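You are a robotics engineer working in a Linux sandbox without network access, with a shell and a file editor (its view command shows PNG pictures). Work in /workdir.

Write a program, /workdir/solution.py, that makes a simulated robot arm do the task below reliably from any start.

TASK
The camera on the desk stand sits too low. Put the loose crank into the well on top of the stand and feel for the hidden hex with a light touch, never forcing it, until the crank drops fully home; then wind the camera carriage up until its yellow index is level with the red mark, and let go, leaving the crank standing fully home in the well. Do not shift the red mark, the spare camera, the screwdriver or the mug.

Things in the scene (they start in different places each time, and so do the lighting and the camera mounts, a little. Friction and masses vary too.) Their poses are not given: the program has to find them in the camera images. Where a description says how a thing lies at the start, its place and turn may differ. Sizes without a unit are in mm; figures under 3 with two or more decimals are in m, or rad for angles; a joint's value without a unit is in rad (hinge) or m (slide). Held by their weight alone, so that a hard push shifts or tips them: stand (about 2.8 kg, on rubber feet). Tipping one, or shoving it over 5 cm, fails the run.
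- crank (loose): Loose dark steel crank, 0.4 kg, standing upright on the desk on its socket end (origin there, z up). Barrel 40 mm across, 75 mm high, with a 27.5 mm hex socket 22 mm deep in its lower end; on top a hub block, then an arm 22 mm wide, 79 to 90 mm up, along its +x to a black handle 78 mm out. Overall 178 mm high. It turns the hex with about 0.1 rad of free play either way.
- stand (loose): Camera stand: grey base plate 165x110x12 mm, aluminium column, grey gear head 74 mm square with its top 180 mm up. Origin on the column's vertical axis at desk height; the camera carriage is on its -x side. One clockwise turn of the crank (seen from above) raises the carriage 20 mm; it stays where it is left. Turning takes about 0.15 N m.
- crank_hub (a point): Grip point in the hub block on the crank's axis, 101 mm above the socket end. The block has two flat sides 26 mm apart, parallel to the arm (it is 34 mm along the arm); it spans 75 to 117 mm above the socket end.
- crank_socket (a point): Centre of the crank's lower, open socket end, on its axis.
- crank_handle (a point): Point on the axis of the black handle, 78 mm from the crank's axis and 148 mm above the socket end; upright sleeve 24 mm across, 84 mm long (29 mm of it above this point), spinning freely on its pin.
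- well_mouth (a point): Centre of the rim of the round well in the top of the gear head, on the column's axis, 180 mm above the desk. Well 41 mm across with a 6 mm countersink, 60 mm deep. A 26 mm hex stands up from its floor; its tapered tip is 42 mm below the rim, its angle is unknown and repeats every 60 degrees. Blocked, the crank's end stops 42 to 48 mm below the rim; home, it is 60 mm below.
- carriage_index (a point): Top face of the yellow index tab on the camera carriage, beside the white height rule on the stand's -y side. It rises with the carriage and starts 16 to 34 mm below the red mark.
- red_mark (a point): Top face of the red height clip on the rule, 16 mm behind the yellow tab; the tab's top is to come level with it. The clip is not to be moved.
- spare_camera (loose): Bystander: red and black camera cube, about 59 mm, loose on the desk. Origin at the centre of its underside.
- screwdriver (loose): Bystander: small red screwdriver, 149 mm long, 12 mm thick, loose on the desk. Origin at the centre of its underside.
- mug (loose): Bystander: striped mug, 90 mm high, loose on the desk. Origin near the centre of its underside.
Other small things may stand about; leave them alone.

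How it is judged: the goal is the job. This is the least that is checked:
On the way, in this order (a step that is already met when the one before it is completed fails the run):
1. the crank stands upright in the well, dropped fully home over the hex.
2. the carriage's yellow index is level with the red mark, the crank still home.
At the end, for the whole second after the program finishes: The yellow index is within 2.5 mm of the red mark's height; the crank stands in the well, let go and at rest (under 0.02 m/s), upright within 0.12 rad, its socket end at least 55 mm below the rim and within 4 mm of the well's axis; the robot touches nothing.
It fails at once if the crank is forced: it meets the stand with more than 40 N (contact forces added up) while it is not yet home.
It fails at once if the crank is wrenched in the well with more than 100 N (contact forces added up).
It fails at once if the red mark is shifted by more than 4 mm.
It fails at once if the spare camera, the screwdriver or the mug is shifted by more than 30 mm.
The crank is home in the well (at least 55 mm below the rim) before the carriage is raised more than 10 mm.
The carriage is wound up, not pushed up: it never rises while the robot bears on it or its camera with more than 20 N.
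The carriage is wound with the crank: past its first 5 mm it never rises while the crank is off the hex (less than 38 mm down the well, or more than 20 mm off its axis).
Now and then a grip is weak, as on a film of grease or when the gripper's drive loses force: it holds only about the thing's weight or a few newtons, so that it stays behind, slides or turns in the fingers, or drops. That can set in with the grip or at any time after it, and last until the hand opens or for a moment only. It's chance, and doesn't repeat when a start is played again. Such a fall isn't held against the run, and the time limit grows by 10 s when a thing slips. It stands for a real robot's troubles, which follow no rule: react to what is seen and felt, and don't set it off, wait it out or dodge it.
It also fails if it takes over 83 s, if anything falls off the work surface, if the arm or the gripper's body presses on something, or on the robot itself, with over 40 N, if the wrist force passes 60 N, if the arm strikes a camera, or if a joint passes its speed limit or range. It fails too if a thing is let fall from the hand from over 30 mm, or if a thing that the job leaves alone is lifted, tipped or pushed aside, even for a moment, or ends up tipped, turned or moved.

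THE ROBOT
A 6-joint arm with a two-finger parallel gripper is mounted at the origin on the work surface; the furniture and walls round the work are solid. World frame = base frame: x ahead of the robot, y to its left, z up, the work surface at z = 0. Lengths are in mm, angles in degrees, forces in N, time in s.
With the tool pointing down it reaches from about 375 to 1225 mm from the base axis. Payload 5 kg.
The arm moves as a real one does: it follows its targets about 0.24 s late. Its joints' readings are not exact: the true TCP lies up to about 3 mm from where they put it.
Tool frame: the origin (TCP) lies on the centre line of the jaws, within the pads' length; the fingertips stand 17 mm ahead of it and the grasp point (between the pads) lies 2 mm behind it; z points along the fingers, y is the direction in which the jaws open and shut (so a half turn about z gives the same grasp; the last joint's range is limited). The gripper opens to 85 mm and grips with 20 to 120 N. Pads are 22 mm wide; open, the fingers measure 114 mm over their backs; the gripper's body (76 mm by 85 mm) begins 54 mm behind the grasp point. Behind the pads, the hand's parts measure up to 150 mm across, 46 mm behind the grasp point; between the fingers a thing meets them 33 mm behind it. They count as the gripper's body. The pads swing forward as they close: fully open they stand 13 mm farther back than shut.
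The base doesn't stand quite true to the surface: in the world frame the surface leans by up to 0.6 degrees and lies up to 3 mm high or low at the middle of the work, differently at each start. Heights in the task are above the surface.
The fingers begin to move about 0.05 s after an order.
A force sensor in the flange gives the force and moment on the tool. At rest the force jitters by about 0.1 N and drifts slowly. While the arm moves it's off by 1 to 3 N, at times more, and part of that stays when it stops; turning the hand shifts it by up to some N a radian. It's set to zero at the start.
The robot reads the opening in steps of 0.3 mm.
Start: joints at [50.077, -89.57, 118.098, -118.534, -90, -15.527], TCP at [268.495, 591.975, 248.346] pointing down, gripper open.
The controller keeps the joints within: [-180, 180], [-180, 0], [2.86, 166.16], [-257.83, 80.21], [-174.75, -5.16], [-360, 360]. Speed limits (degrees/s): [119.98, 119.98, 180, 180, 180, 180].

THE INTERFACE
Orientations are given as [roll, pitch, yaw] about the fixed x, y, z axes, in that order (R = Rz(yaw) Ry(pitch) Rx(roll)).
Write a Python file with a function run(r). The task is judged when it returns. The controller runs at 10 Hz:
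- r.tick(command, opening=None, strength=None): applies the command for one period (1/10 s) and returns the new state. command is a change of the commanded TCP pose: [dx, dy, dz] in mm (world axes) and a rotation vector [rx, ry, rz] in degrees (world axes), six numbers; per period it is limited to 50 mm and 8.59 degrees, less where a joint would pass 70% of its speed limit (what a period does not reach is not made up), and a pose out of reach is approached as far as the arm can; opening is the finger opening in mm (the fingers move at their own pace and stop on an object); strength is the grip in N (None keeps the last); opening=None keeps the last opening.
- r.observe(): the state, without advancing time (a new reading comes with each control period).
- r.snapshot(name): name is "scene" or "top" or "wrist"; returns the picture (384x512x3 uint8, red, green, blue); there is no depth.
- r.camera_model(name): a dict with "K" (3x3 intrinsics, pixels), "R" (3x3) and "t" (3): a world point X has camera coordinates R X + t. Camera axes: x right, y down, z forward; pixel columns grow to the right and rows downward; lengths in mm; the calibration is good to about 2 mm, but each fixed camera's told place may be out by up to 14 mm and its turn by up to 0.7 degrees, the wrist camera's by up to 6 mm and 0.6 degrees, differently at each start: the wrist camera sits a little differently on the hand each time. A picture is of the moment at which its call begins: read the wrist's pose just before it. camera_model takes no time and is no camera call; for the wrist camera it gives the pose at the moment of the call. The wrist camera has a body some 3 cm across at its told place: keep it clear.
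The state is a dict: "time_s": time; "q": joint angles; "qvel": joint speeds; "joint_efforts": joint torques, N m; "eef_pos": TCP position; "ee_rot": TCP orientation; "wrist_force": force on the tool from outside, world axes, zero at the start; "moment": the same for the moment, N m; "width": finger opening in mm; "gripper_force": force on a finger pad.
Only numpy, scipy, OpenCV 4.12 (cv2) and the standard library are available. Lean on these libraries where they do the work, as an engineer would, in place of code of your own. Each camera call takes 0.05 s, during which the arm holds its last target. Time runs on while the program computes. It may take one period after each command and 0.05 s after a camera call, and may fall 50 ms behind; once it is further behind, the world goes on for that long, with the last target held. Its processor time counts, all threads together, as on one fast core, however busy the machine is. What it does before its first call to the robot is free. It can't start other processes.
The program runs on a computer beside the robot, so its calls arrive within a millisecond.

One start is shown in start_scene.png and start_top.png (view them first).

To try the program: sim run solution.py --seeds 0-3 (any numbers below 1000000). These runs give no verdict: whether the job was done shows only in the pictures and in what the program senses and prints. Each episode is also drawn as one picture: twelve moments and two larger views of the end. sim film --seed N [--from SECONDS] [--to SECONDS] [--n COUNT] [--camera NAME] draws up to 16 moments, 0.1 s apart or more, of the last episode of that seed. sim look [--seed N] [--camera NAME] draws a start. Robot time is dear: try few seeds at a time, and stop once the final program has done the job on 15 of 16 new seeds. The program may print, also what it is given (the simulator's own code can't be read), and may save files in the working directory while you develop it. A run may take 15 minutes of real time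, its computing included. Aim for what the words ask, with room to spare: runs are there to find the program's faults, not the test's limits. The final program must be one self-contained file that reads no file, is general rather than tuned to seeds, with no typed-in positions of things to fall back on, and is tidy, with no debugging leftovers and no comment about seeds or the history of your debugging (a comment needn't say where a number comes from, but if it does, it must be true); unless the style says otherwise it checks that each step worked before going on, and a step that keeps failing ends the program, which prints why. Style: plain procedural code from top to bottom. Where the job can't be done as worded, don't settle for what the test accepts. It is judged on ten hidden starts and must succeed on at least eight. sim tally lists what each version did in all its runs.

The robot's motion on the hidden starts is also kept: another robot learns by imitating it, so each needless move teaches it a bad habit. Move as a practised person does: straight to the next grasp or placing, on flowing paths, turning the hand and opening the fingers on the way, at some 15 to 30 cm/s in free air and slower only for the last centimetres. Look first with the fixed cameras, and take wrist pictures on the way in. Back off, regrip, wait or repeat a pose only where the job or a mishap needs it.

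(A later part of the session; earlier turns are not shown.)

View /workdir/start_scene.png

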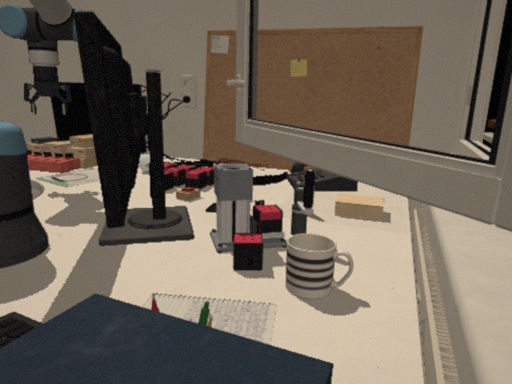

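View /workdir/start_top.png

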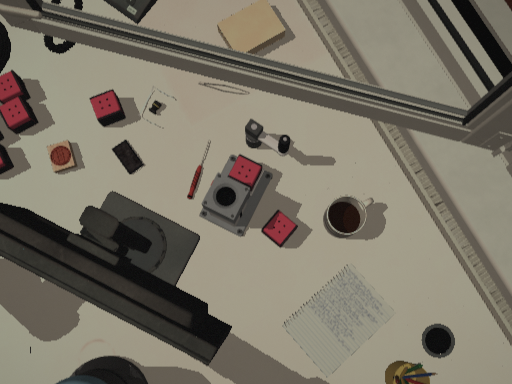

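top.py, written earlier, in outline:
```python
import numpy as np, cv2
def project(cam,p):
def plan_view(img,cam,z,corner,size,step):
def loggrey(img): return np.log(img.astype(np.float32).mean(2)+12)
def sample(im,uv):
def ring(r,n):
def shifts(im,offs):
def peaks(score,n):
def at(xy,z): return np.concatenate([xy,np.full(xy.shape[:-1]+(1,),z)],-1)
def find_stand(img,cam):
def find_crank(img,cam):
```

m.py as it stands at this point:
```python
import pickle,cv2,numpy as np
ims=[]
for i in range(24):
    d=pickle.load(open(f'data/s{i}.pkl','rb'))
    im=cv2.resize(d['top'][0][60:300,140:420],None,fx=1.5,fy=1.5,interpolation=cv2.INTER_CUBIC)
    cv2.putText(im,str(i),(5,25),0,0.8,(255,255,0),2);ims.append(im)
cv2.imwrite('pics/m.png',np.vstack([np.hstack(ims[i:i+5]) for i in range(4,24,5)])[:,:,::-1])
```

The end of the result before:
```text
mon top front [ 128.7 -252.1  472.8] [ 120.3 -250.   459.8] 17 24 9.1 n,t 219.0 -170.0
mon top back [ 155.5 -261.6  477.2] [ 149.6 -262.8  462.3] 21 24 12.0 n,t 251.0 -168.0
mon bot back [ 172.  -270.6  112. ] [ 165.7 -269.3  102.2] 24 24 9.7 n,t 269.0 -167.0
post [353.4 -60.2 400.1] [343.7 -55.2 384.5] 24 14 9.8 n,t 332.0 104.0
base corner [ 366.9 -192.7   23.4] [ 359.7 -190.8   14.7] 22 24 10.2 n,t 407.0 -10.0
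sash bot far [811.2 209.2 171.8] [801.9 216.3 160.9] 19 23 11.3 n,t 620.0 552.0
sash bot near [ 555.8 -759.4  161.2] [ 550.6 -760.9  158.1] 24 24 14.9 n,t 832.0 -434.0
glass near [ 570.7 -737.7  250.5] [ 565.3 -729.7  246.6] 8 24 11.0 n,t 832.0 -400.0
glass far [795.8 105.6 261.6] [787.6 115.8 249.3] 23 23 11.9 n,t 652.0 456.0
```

```bash
cd /workdir; cat > mot.py <<'E'
from scipy.spatial.transform import Rotation
from scipy.interpolate import PchipInterpolator
import pickle
def rot(p): return Rotation.from_euler('ZXY',[p[3],180,p[4]],degrees=True)
def cam_of(r,n): return {k:np.array(v,float) for k,v in r.camera_model(n).items()}
def step(r,S,p,**k):
    p=np.array(p,float)
    s=r.tick([*(p[:3]-S['p'][:3]),*(rot(p)*rot(S['p']).inv()).as_rotvec(degrees=True)],**k)
    S['p']=p;S['log'].append((p,s));return s
def path(pts,v=260,w=75):
    pts=np.array(pts,float);d=np.diff(pts,axis=0)
    T=np.r_[0,np.cumsum(np.maximum(np.linalg.norm(d[:,:3],axis=1)/v,np.linalg.norm(d[:,3:],axis=1)/w)+1e-3)]
    f=PchipInterpolator(T,pts);n=int(np.ceil(T[-1]*10))+4
    sp=np.minimum(np.minimum(np.arange(1,n+1),np.arange(n,0,-1)),5.)
    return f(np.cumsum(sp)/sp.sum()*T[-1])
def snap(r,S,n='wrist'):
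    c=cam_of(r,n);s=r.observe();S['pics'].append((n,r.snapshot(n),c,s))
def go(r,S,pts,every=0,v=260,**k):
    for i,p in enumerate(path([S['p']]+pts,v)):
        step(r,S,p,**k)
        if every and i%every==0: snap(r,S)
E
cat > ex1_.py <<'E'
def run(r):
    s=r.observe();S={'p':np.r_[s['eef_pos'],s['ee_rot'][2],0],'log':[],'pics':[]}
    snap(r,S,'top');snap(r,S,'scene');_,img,cam,_=S['pics'][0]
    w,y,_=find_stand(img,cam);h,a,_=find_crank(img,cam);print(w,y,h,a)
    y=np.degrees(y);a=np.degrees(a)
    go(r,S,[[520,330,300,75,0],[580,120,270,80,0],[590,w[1]+170,230,80,0]],every=4)
    go(r,S,[[590,w[1]+150,170,80,-25]],every=4)
    for i in range(3): step(r,S,S['p'])
    snap(r,S)
    go(r,S,[[w[0]-10,w[1]+40,250,90,0],[w[0]-25,w[1],250,130,0]],every=4)
    g=(a-70)%180+70
    go(r,S,[[h[0]-10,h[1],270,g,0],[h[0]-10,h[1],210,g,0]],every=4)
    for i in range(3): step(r,S,S['p'])
    snap(r,S)
    pickle.dump(S,open('data/ex1_%d.pkl'%w[0],'wb'))
E
(sed '/^if __name__/,$d' top.py; cat mot.py ex1_.py) > ex1.py
python3 -c "
exec(open('ex1.py').read())
print(rot([0,0,0,80,-25]).as_matrix().round(2))"
```

```text
[[ 0.16  0.98 -0.07]
 [ 0.89 -0.17 -0.42]
 [-0.42  0.   -0.91]]
```

```bash
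cd /workdir; sim run ex1.py --seeds 0,2; ls data/ex1* pics
```

```text
seed 0: ran (10.25 s)
  peaks (forces smoothed over 0.04 s; joint_speed as a share of its limit): {'wrist_N': 1.33, 'joint_speed': 0.52}
  printed:
    [ 566. -144.] 2.184834731754072 [ 530. -432.] 3.420845333908886
seed 2: ran (10.45 s)
  peaks (forces smoothed over 0.04 s; joint_speed as a share of its limit): {'wrist_N': 1.29, 'joint_speed': 0.51}
  printed:
    [ 594. -274.] 2.1443218249319425 [ 450. -342.] 0.13962634015954636
seed 0 drawn, picture: /workdir/pics/film_26_0.png
seed 2 drawn, picture: /workdir/pics/film_26_2.png
2 run
data/ex1_566.pkl
data/ex1_594.pkl

pics:
film_26_0.png
film_26_2.png
look_1.png
m.png
s.png
t.png
```

```bash
cd /workdir; cat > show.py <<'E'
import pickle,cv2,numpy as np,sys
S=pickle.load(open(sys.argv[1],'rb'));P=S['pics']
idx=eval(sys.argv[2]) if len(sys.argv)>2 else range(len(P))
sc=float(sys.argv[3]) if len(sys.argv)>3 else 1;nc=int(sys.argv[4]) if len(sys.argv)>4 else 4
ims=[]
for i in idx:
    if i>=len(P):continue
    im=cv2.resize((255*(P[i][1]/255.)**.75).astype(np.uint8),None,fx=sc,fy=sc,interpolation=cv2.INTER_CUBIC);cv2.putText(im,'%d %.1f'%(i,P[i][3]['time_s']),(5,25),0,0.7,(0,255,0),2);ims.append(im)
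while len(ims)%nc: ims.append(ims[0]*0)
cv2.imwrite('pics/m.png',np.vstack([np.hstack(ims[i:i+nc]) for i in range(0,len(ims),nc)])[:,:,::-1]);print(len(P))
E
python3 show.py data/ex1_566.pkl "range(5,25)"; cp pics/m.png pics/s.png; python3 show.py data/ex1_594.pkl "range(5,25)"
```

View /workdir/pics/s.png

View /workdir/pics/m.png

```text
23
23
```

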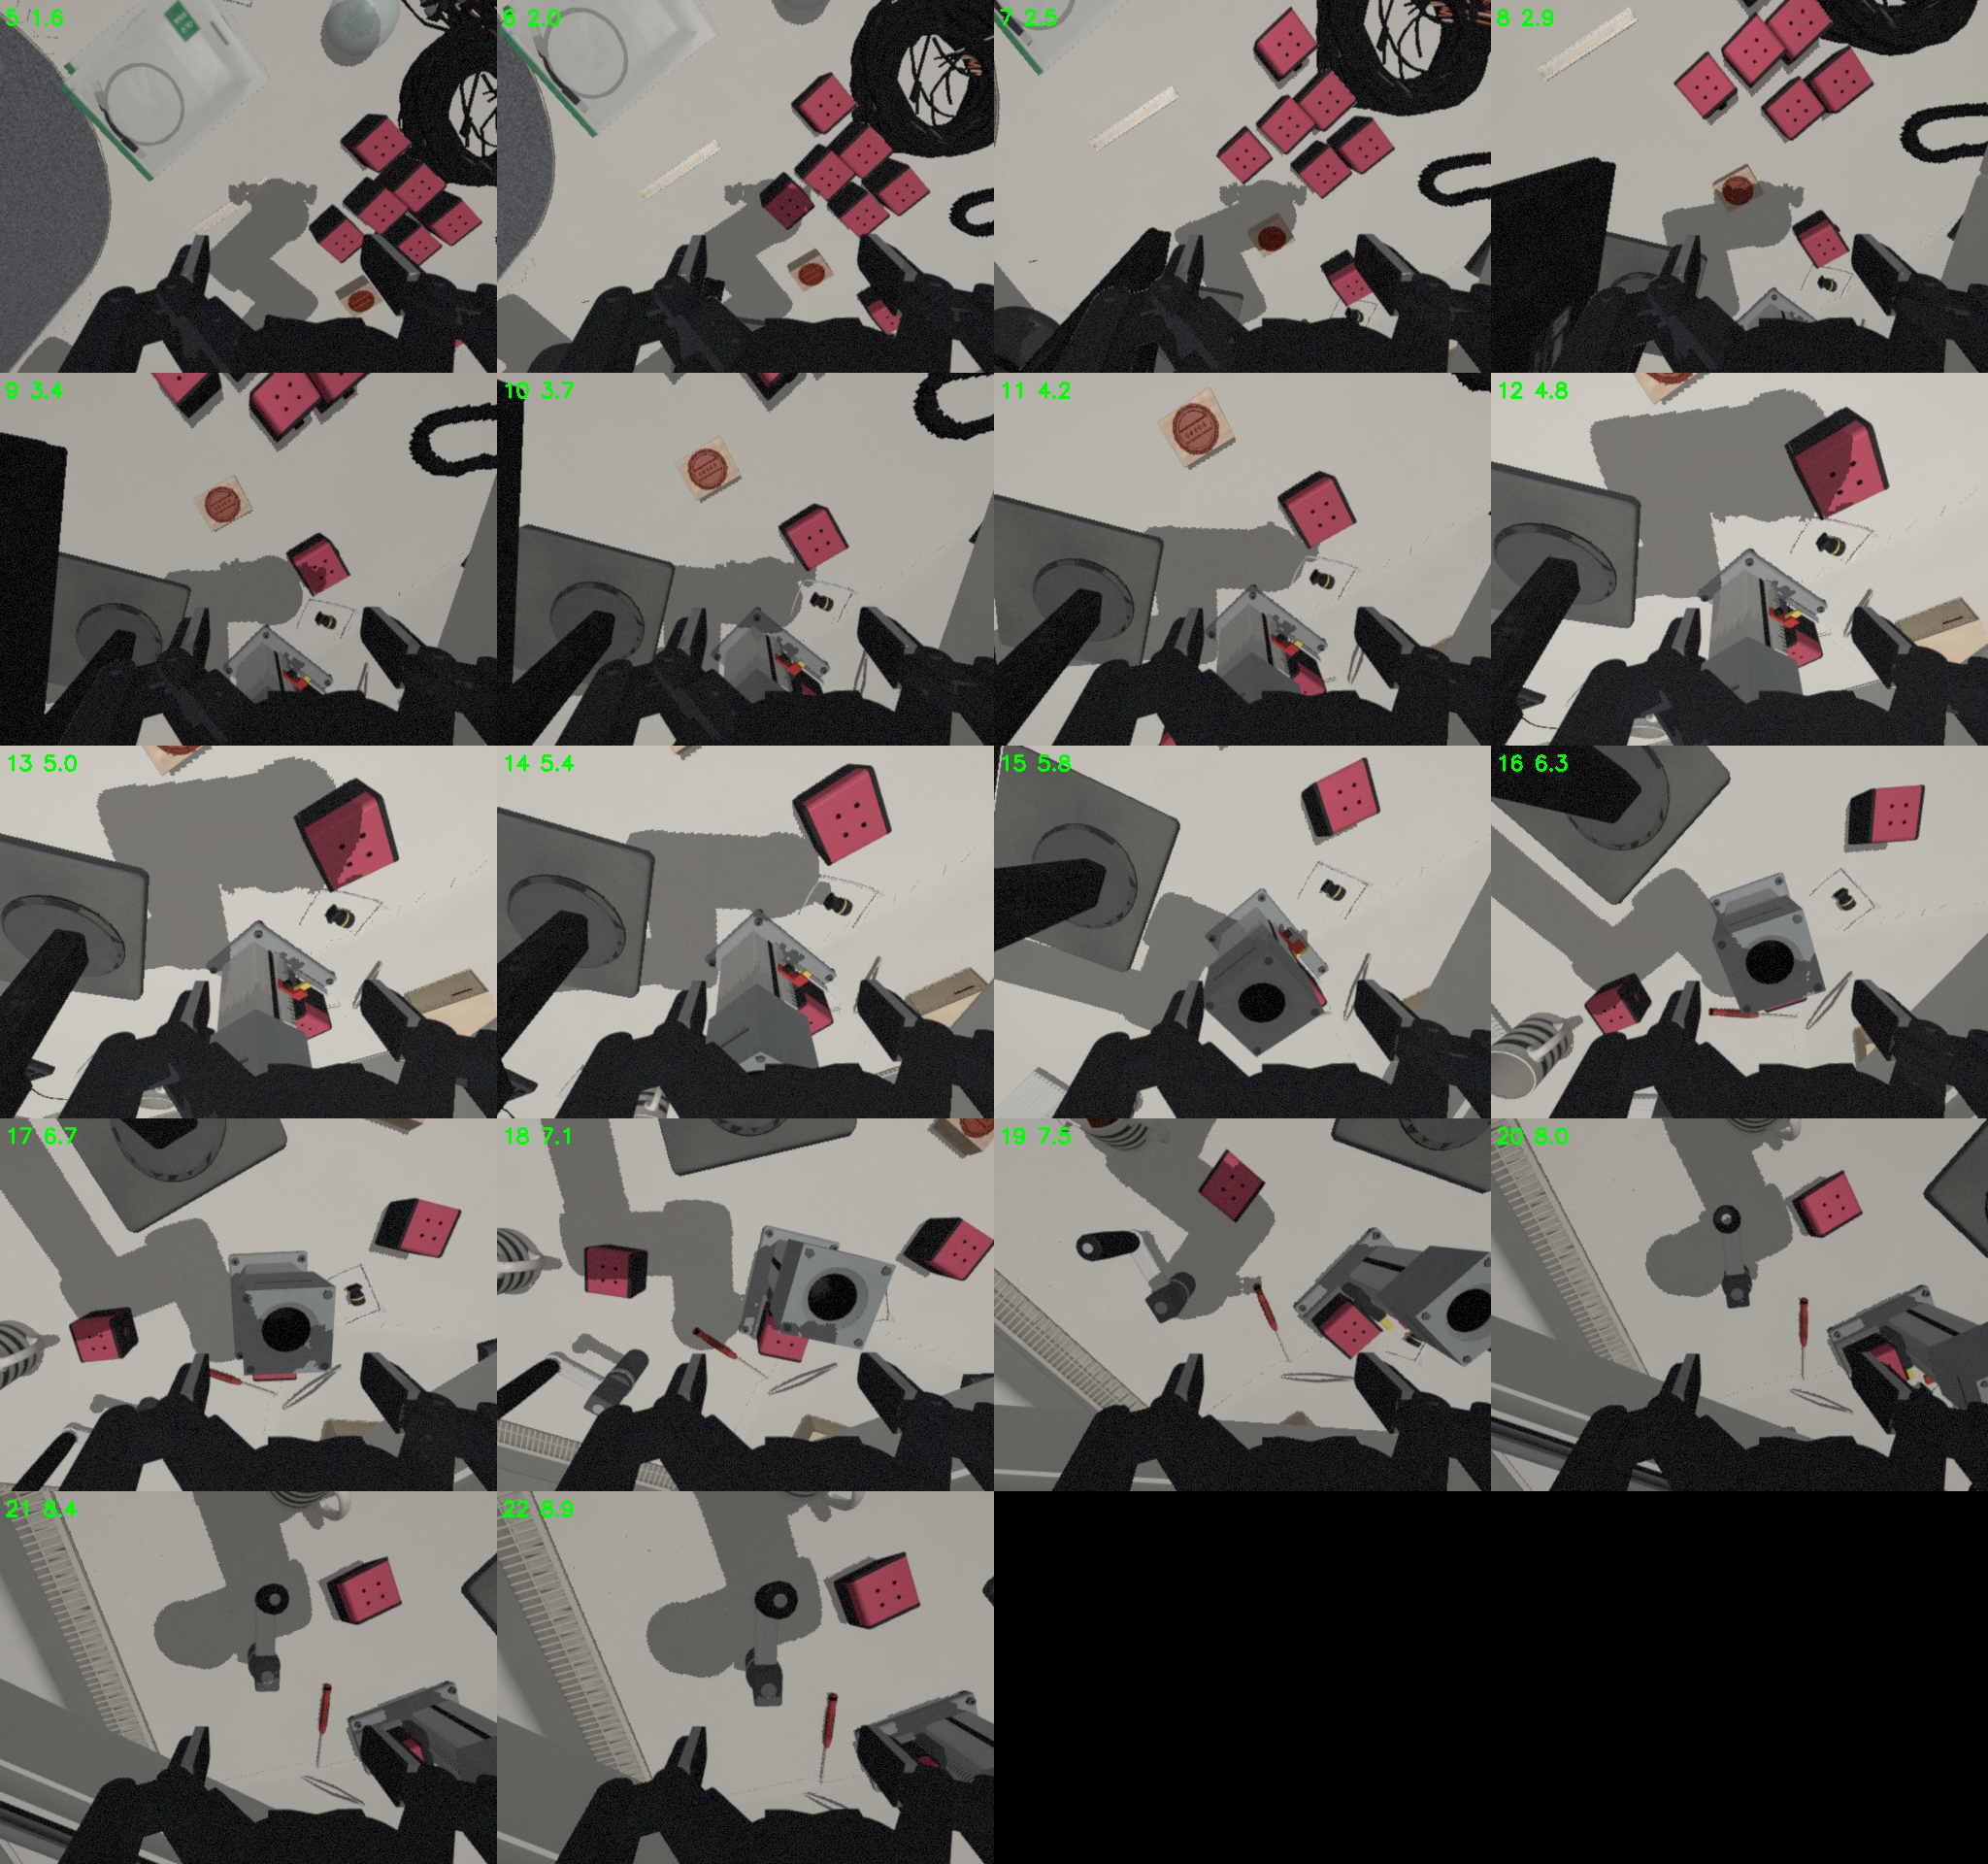

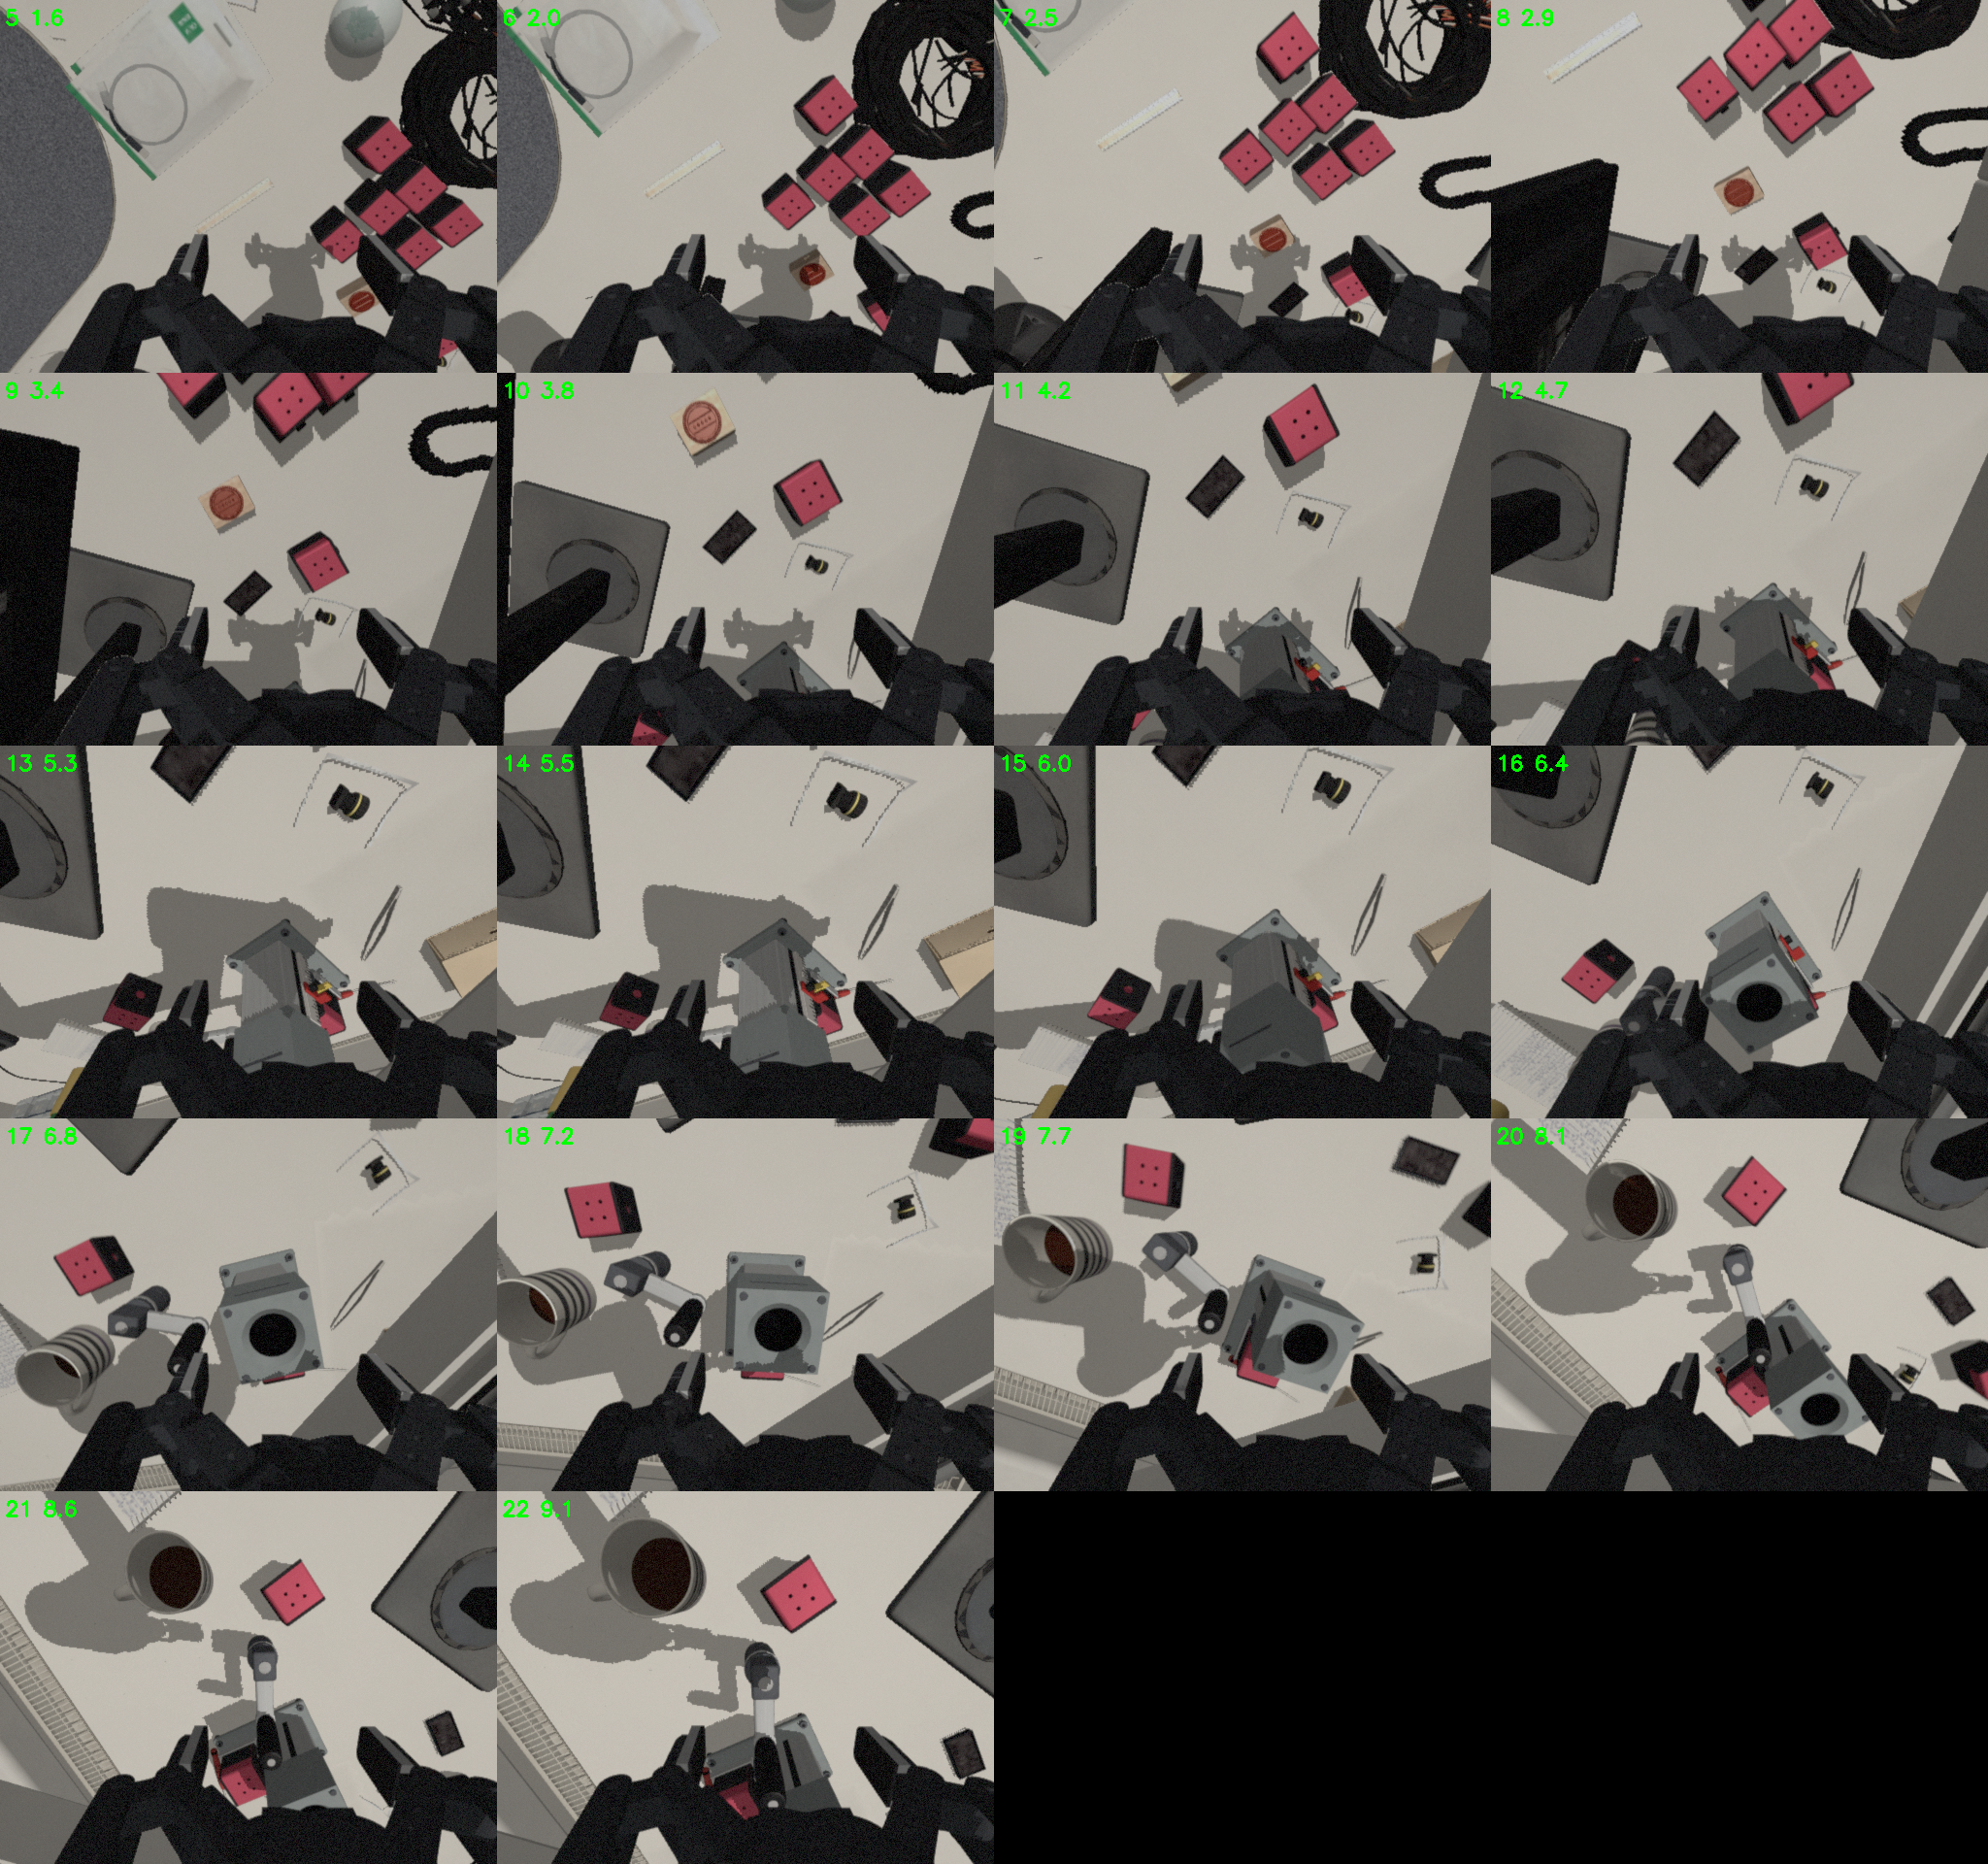

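```bash
cd /workdir; cat > z.py <<'E'
import pickle,cv2,numpy as np
from top import project
ims=[]
for f,w,y in(('566',(566,-144),125),('594',(594,-274),123)):
    P=pickle.load(open(f'data/ex1_{f}.pkl','rb'))['pics']
    y=np.radians(y);R=np.array([[np.cos(y),-np.sin(y)],[np.sin(y),np.cos(y)]])
    for i in ((11,12,13,14,15,19) if f=='566' else (11,12,13,14,15,16)):
        c=project(P[i][2],[*(w+R@[-25,-42]),80])
        im=cv2.getRectSubPix(P[i][1],(80,80),tuple(np.round(c)))
        ims.append(cv2.resize((255*(im/255.)**.7).astype(np.uint8),None,fx=6,fy=6,interpolation=cv2.INTER_CUBIC))
cv2.imwrite('pics/m.png',np.vstack([np.hstack(ims[i:i+4]) for i in range(0,12,4)])[:,:,::-1])
S=pickle.load(open(f'data/ex1_566.pkl','rb'))
np.set_printoptions(precision=2,suppress=True,linewidth=200)
for p,s in S['log'][::3]: print(round(s['time_s'],2),p,s['eef_pos'],s['wrist_force'],s['moment'].round(3))
E
python3 z.py
```

View /workdir/pics/m.png

```text
0.2 [273.31 589.07 249.93  65.74   0.  ] [268.6  591.91 248.37] [-0.81  0.32 -0.41] [0.02 0.05 0.01]
0.55 [315.23 561.77 262.96  66.99   0.  ] [283.48 582.74 253.12] [-1.4   1.36 -1.86] [ 0.08  0.12 -0.01]
0.9 [379.13 512.   279.81  69.03   0.  ] [336.45 546.61 268.65] [-1.73  0.07 -0.82] [ 0.07  0.07 -0.  ]
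1.25 [434.67 457.51 291.17  71.     0.  ] [400.54 492.73 284.23] [-1.17  0.    0.32] [-0.02 -0.    0.01]
1.55 [480.83 399.05 297.68  72.92   0.  ] [446.62 443.83 292.79] [-1.4   1.91 -0.12] [0.04 0.03 0.01]
1.9 [516.56 337.36 299.98  74.79   0.  ] [490.98 383.31 298.36] [-0.86 -0.1  -0.22] [0.02 0.05 0.02]
2.25 [543.78 269.28 296.33  76.9    0.  ] [525.33 317.69 299.35] [-1.65  0.82  1.15] [0.07 0.09 0.  ]
2.6 [565.54 193.93 285.24  79.04   0.  ] [552.83 241.77 292.41] [-2.68 -0.89 -0.83] [-0.02  0.06  0.01]
2.9 [580.08 119.46 269.88  80.     0.  ] [570.09 175.75 281.47] [-1.51 -0.41  0.36] [0.01 0.06 0.  ]
3.25 [588.1   53.75 244.27  80.     0.  ] [583.15 101.31 263.27] [-2.27  0.01  0.71] [0.01 0.08 0.01]
3.6 [590.  26. 230.  80.   0.] [589.03  43.96 238.87] [-3.45 -0.35 -2.06] [-0.08  0.09  0.01]
3.95 [590.   20.  212.   80.   -7.5] [590.    25.72 226.37] [-2.94  0.4  -0.27] [0.02 0.1  0.  ]
4.3 [590.     9.   179.    80.   -21.25] [589.66  15.14 197.04] [-1.93 -0.27 -2.63] [ 0.49 -0.05 -0.01]
4.6 [590.   6. 170.  80. -25.] [589.76   8.06 175.86] [-2.28  0.16 -3.74] [ 0.81 -0.1  -0.02]
4.95 [588.44   0.78 174.35  80.02 -23.64] [589.92   6.   170.32] [-2.63  0.02 -4.62] [ 0.93 -0.13 -0.03]
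5.3 [575.22 -43.19 211.54  81.64 -12.02] [585.03 -10.19 183.06] [-1.09  0.51 -5.25] [ 0.93 -0.15 -0.02]
5.65 [558.16 -97.73 248.93  88.48  -0.33] [569.52 -62.98 225.41] [-4.29  0.03 -0.05] [ 0.24  0.06 -0.01]
6.0 [ 547.41 -128.39  250.    103.11    0.  ] [ 554.52 -109.07  248.07] [-3.09  0.89  0.15] [-0.02  0.14  0.01]
6.3 [ 541.78 -142.78  250.    124.05    0.  ] [ 546.   -132.45  249.88] [-8.54 -2.4  -0.03] [-0.07  0.26 -0.  ]
6.65 [ 540.34 -153.03  251.02  132.07    0.  ] [ 541.63 -142.93  250.  ] [-7.82 -2.45 -0.65] [-0.04  0.28 -0.01]
7.0 [ 534.8  -228.97  258.67  149.47    0.  ] [ 539.32 -171.55  253.  ] [-9.8  -2.68  0.03] [ 0.03  0.33 -0.02]
7.35 [ 527.29 -331.98  266.32  173.08    0.  ] [ 533.5  -263.37  261.55] [-9.11 -7.    1.26] [-0.2   0.36 -0.04]
7.7 [ 522.25 -401.09  269.41  188.92    0.  ] [ 526.31 -358.72  267.77] [-10.96 -10.07  -1.78] [-0.45  0.37 -0.07]
8.0 [ 520.06 -431.13  270.    195.8     0.  ] [ 522.06 -408.68  269.67] [-11.43 -12.81   0.07] [-0.5   0.36 -0.08]
8.35 [ 520.   -432.    229.28  196.      0.  ] [ 520.38 -430.49  262.62] [-10.57 -14.54   1.26] [-0.47  0.34 -0.09]
8.7 [ 520. -432.  210.  196.    0.] [ 520.04 -431.97  220.12] [ -9.98 -13.63   0.04] [-0.45  0.34 -0.09]
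```

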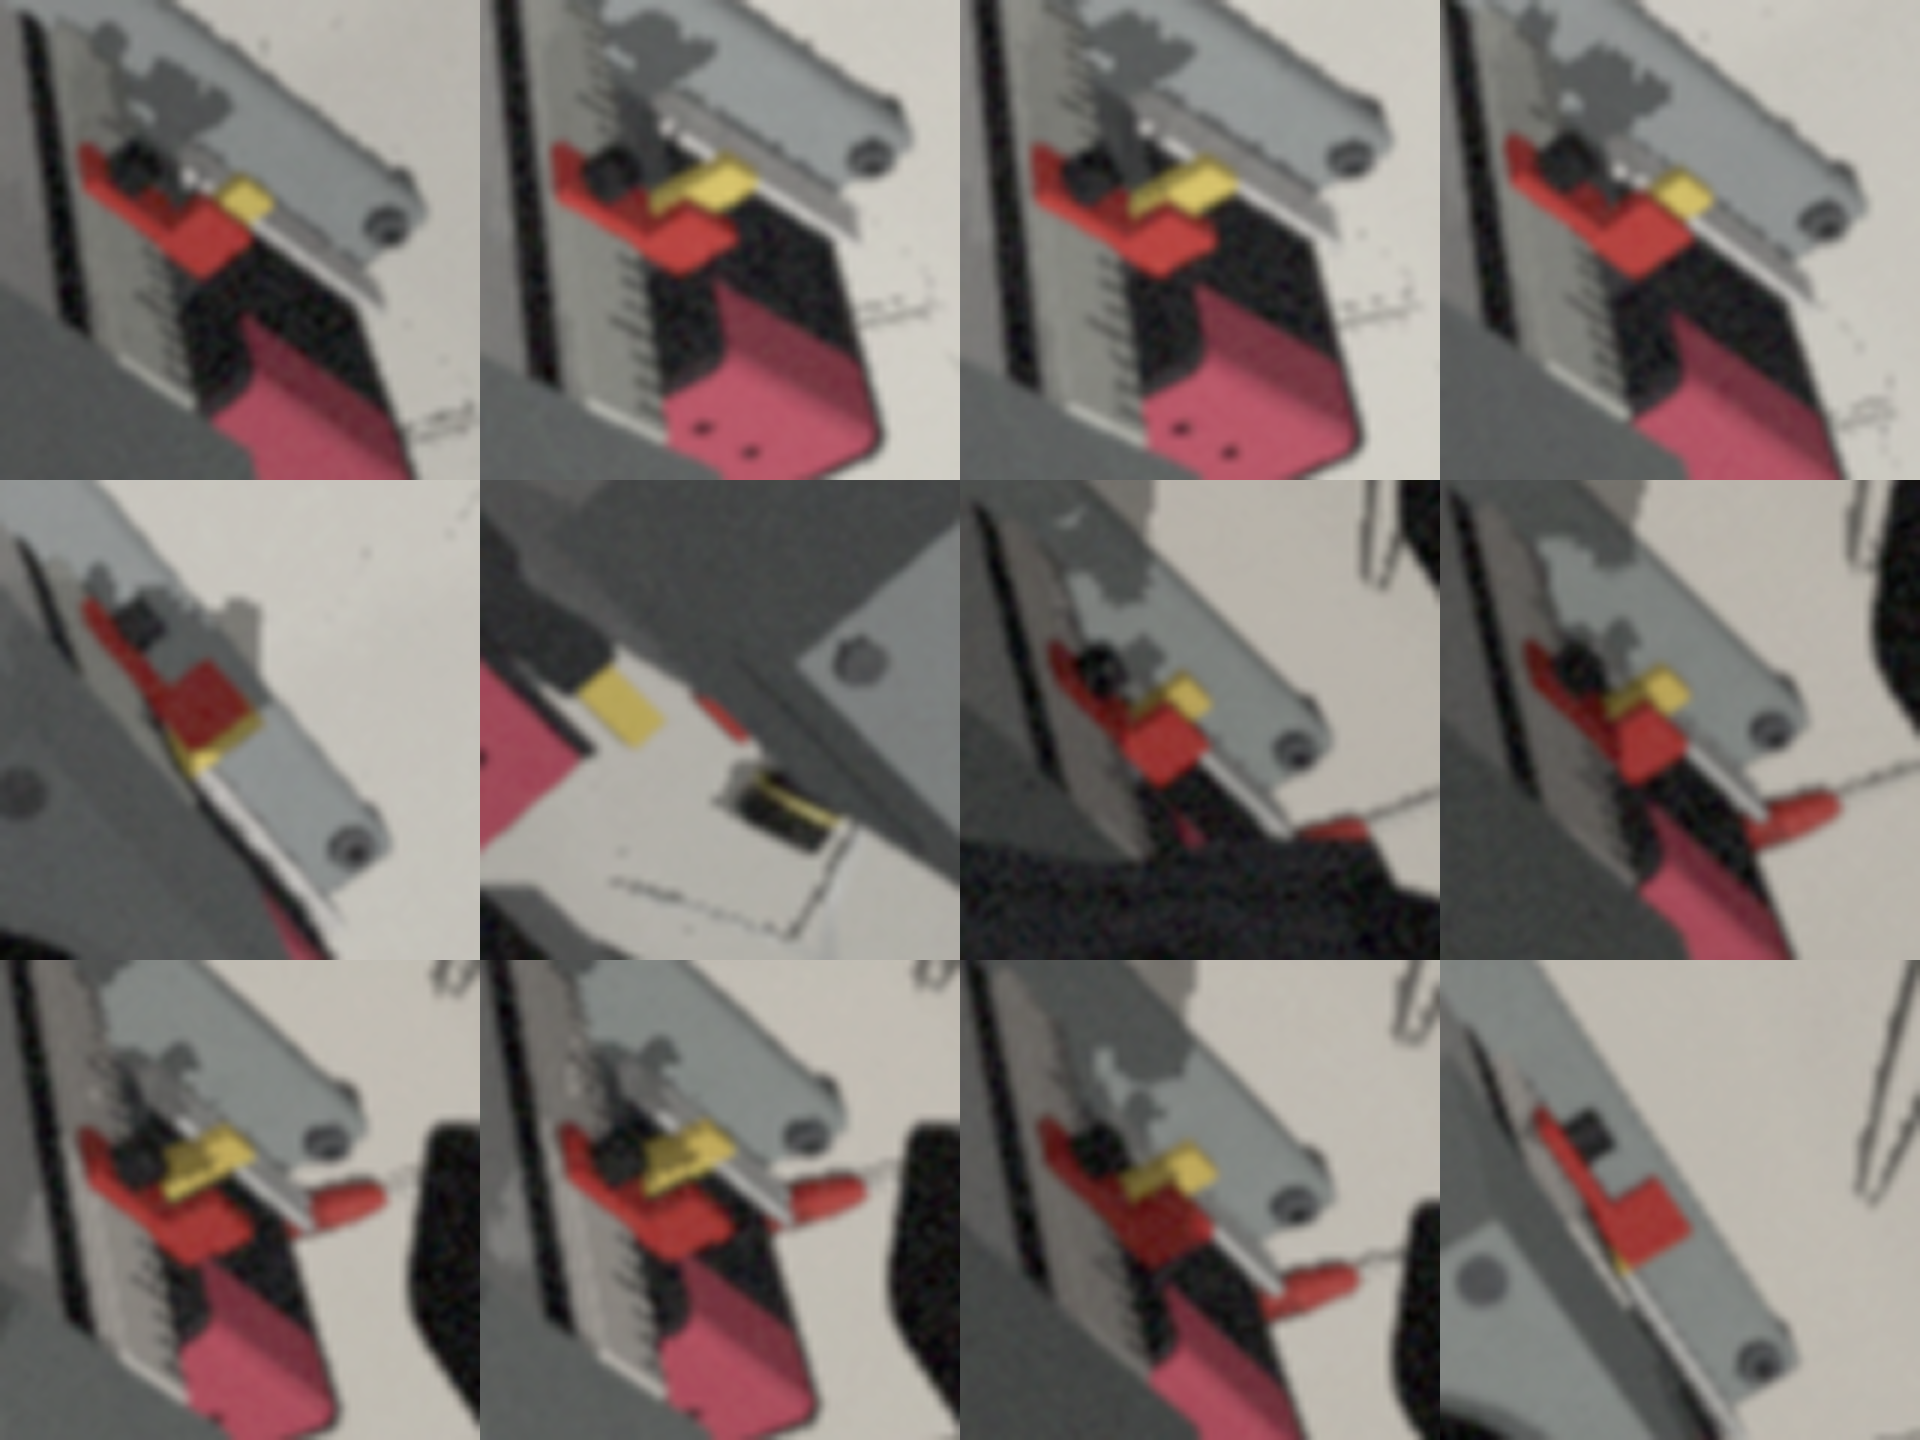

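```bash
cd /workdir; cat > z.py <<'E'
import pickle,cv2,numpy as np
from top import project
ims=[]
for f,w,h,L in(('566',(566,-144),(500,-440),(17,18,19,22)),('594',(594,-274),(480,-338),(17,18,20,22))):
    P=pickle.load(open(f'data/ex1_{f}.pkl','rb'))['pics']
    for k,i in enumerate(L):
        c=project(P[i][2],[*w,160] if k==0 else [*h,120])
        im=cv2.getRectSubPix(P[i][1],(160,160),tuple(np.round(c)))
        ims.append(cv2.resize((255*(im/255.)**.7).astype(np.uint8),None,fx=3,fy=3,interpolation=cv2.INTER_CUBIC))
cv2.imwrite('pics/m.png',np.vstack([np.hstack(ims[i:i+4]) for i in range(0,8,4)])[:,:,::-1])
E
python3 z.py
```

View /workdir/pics/m.png

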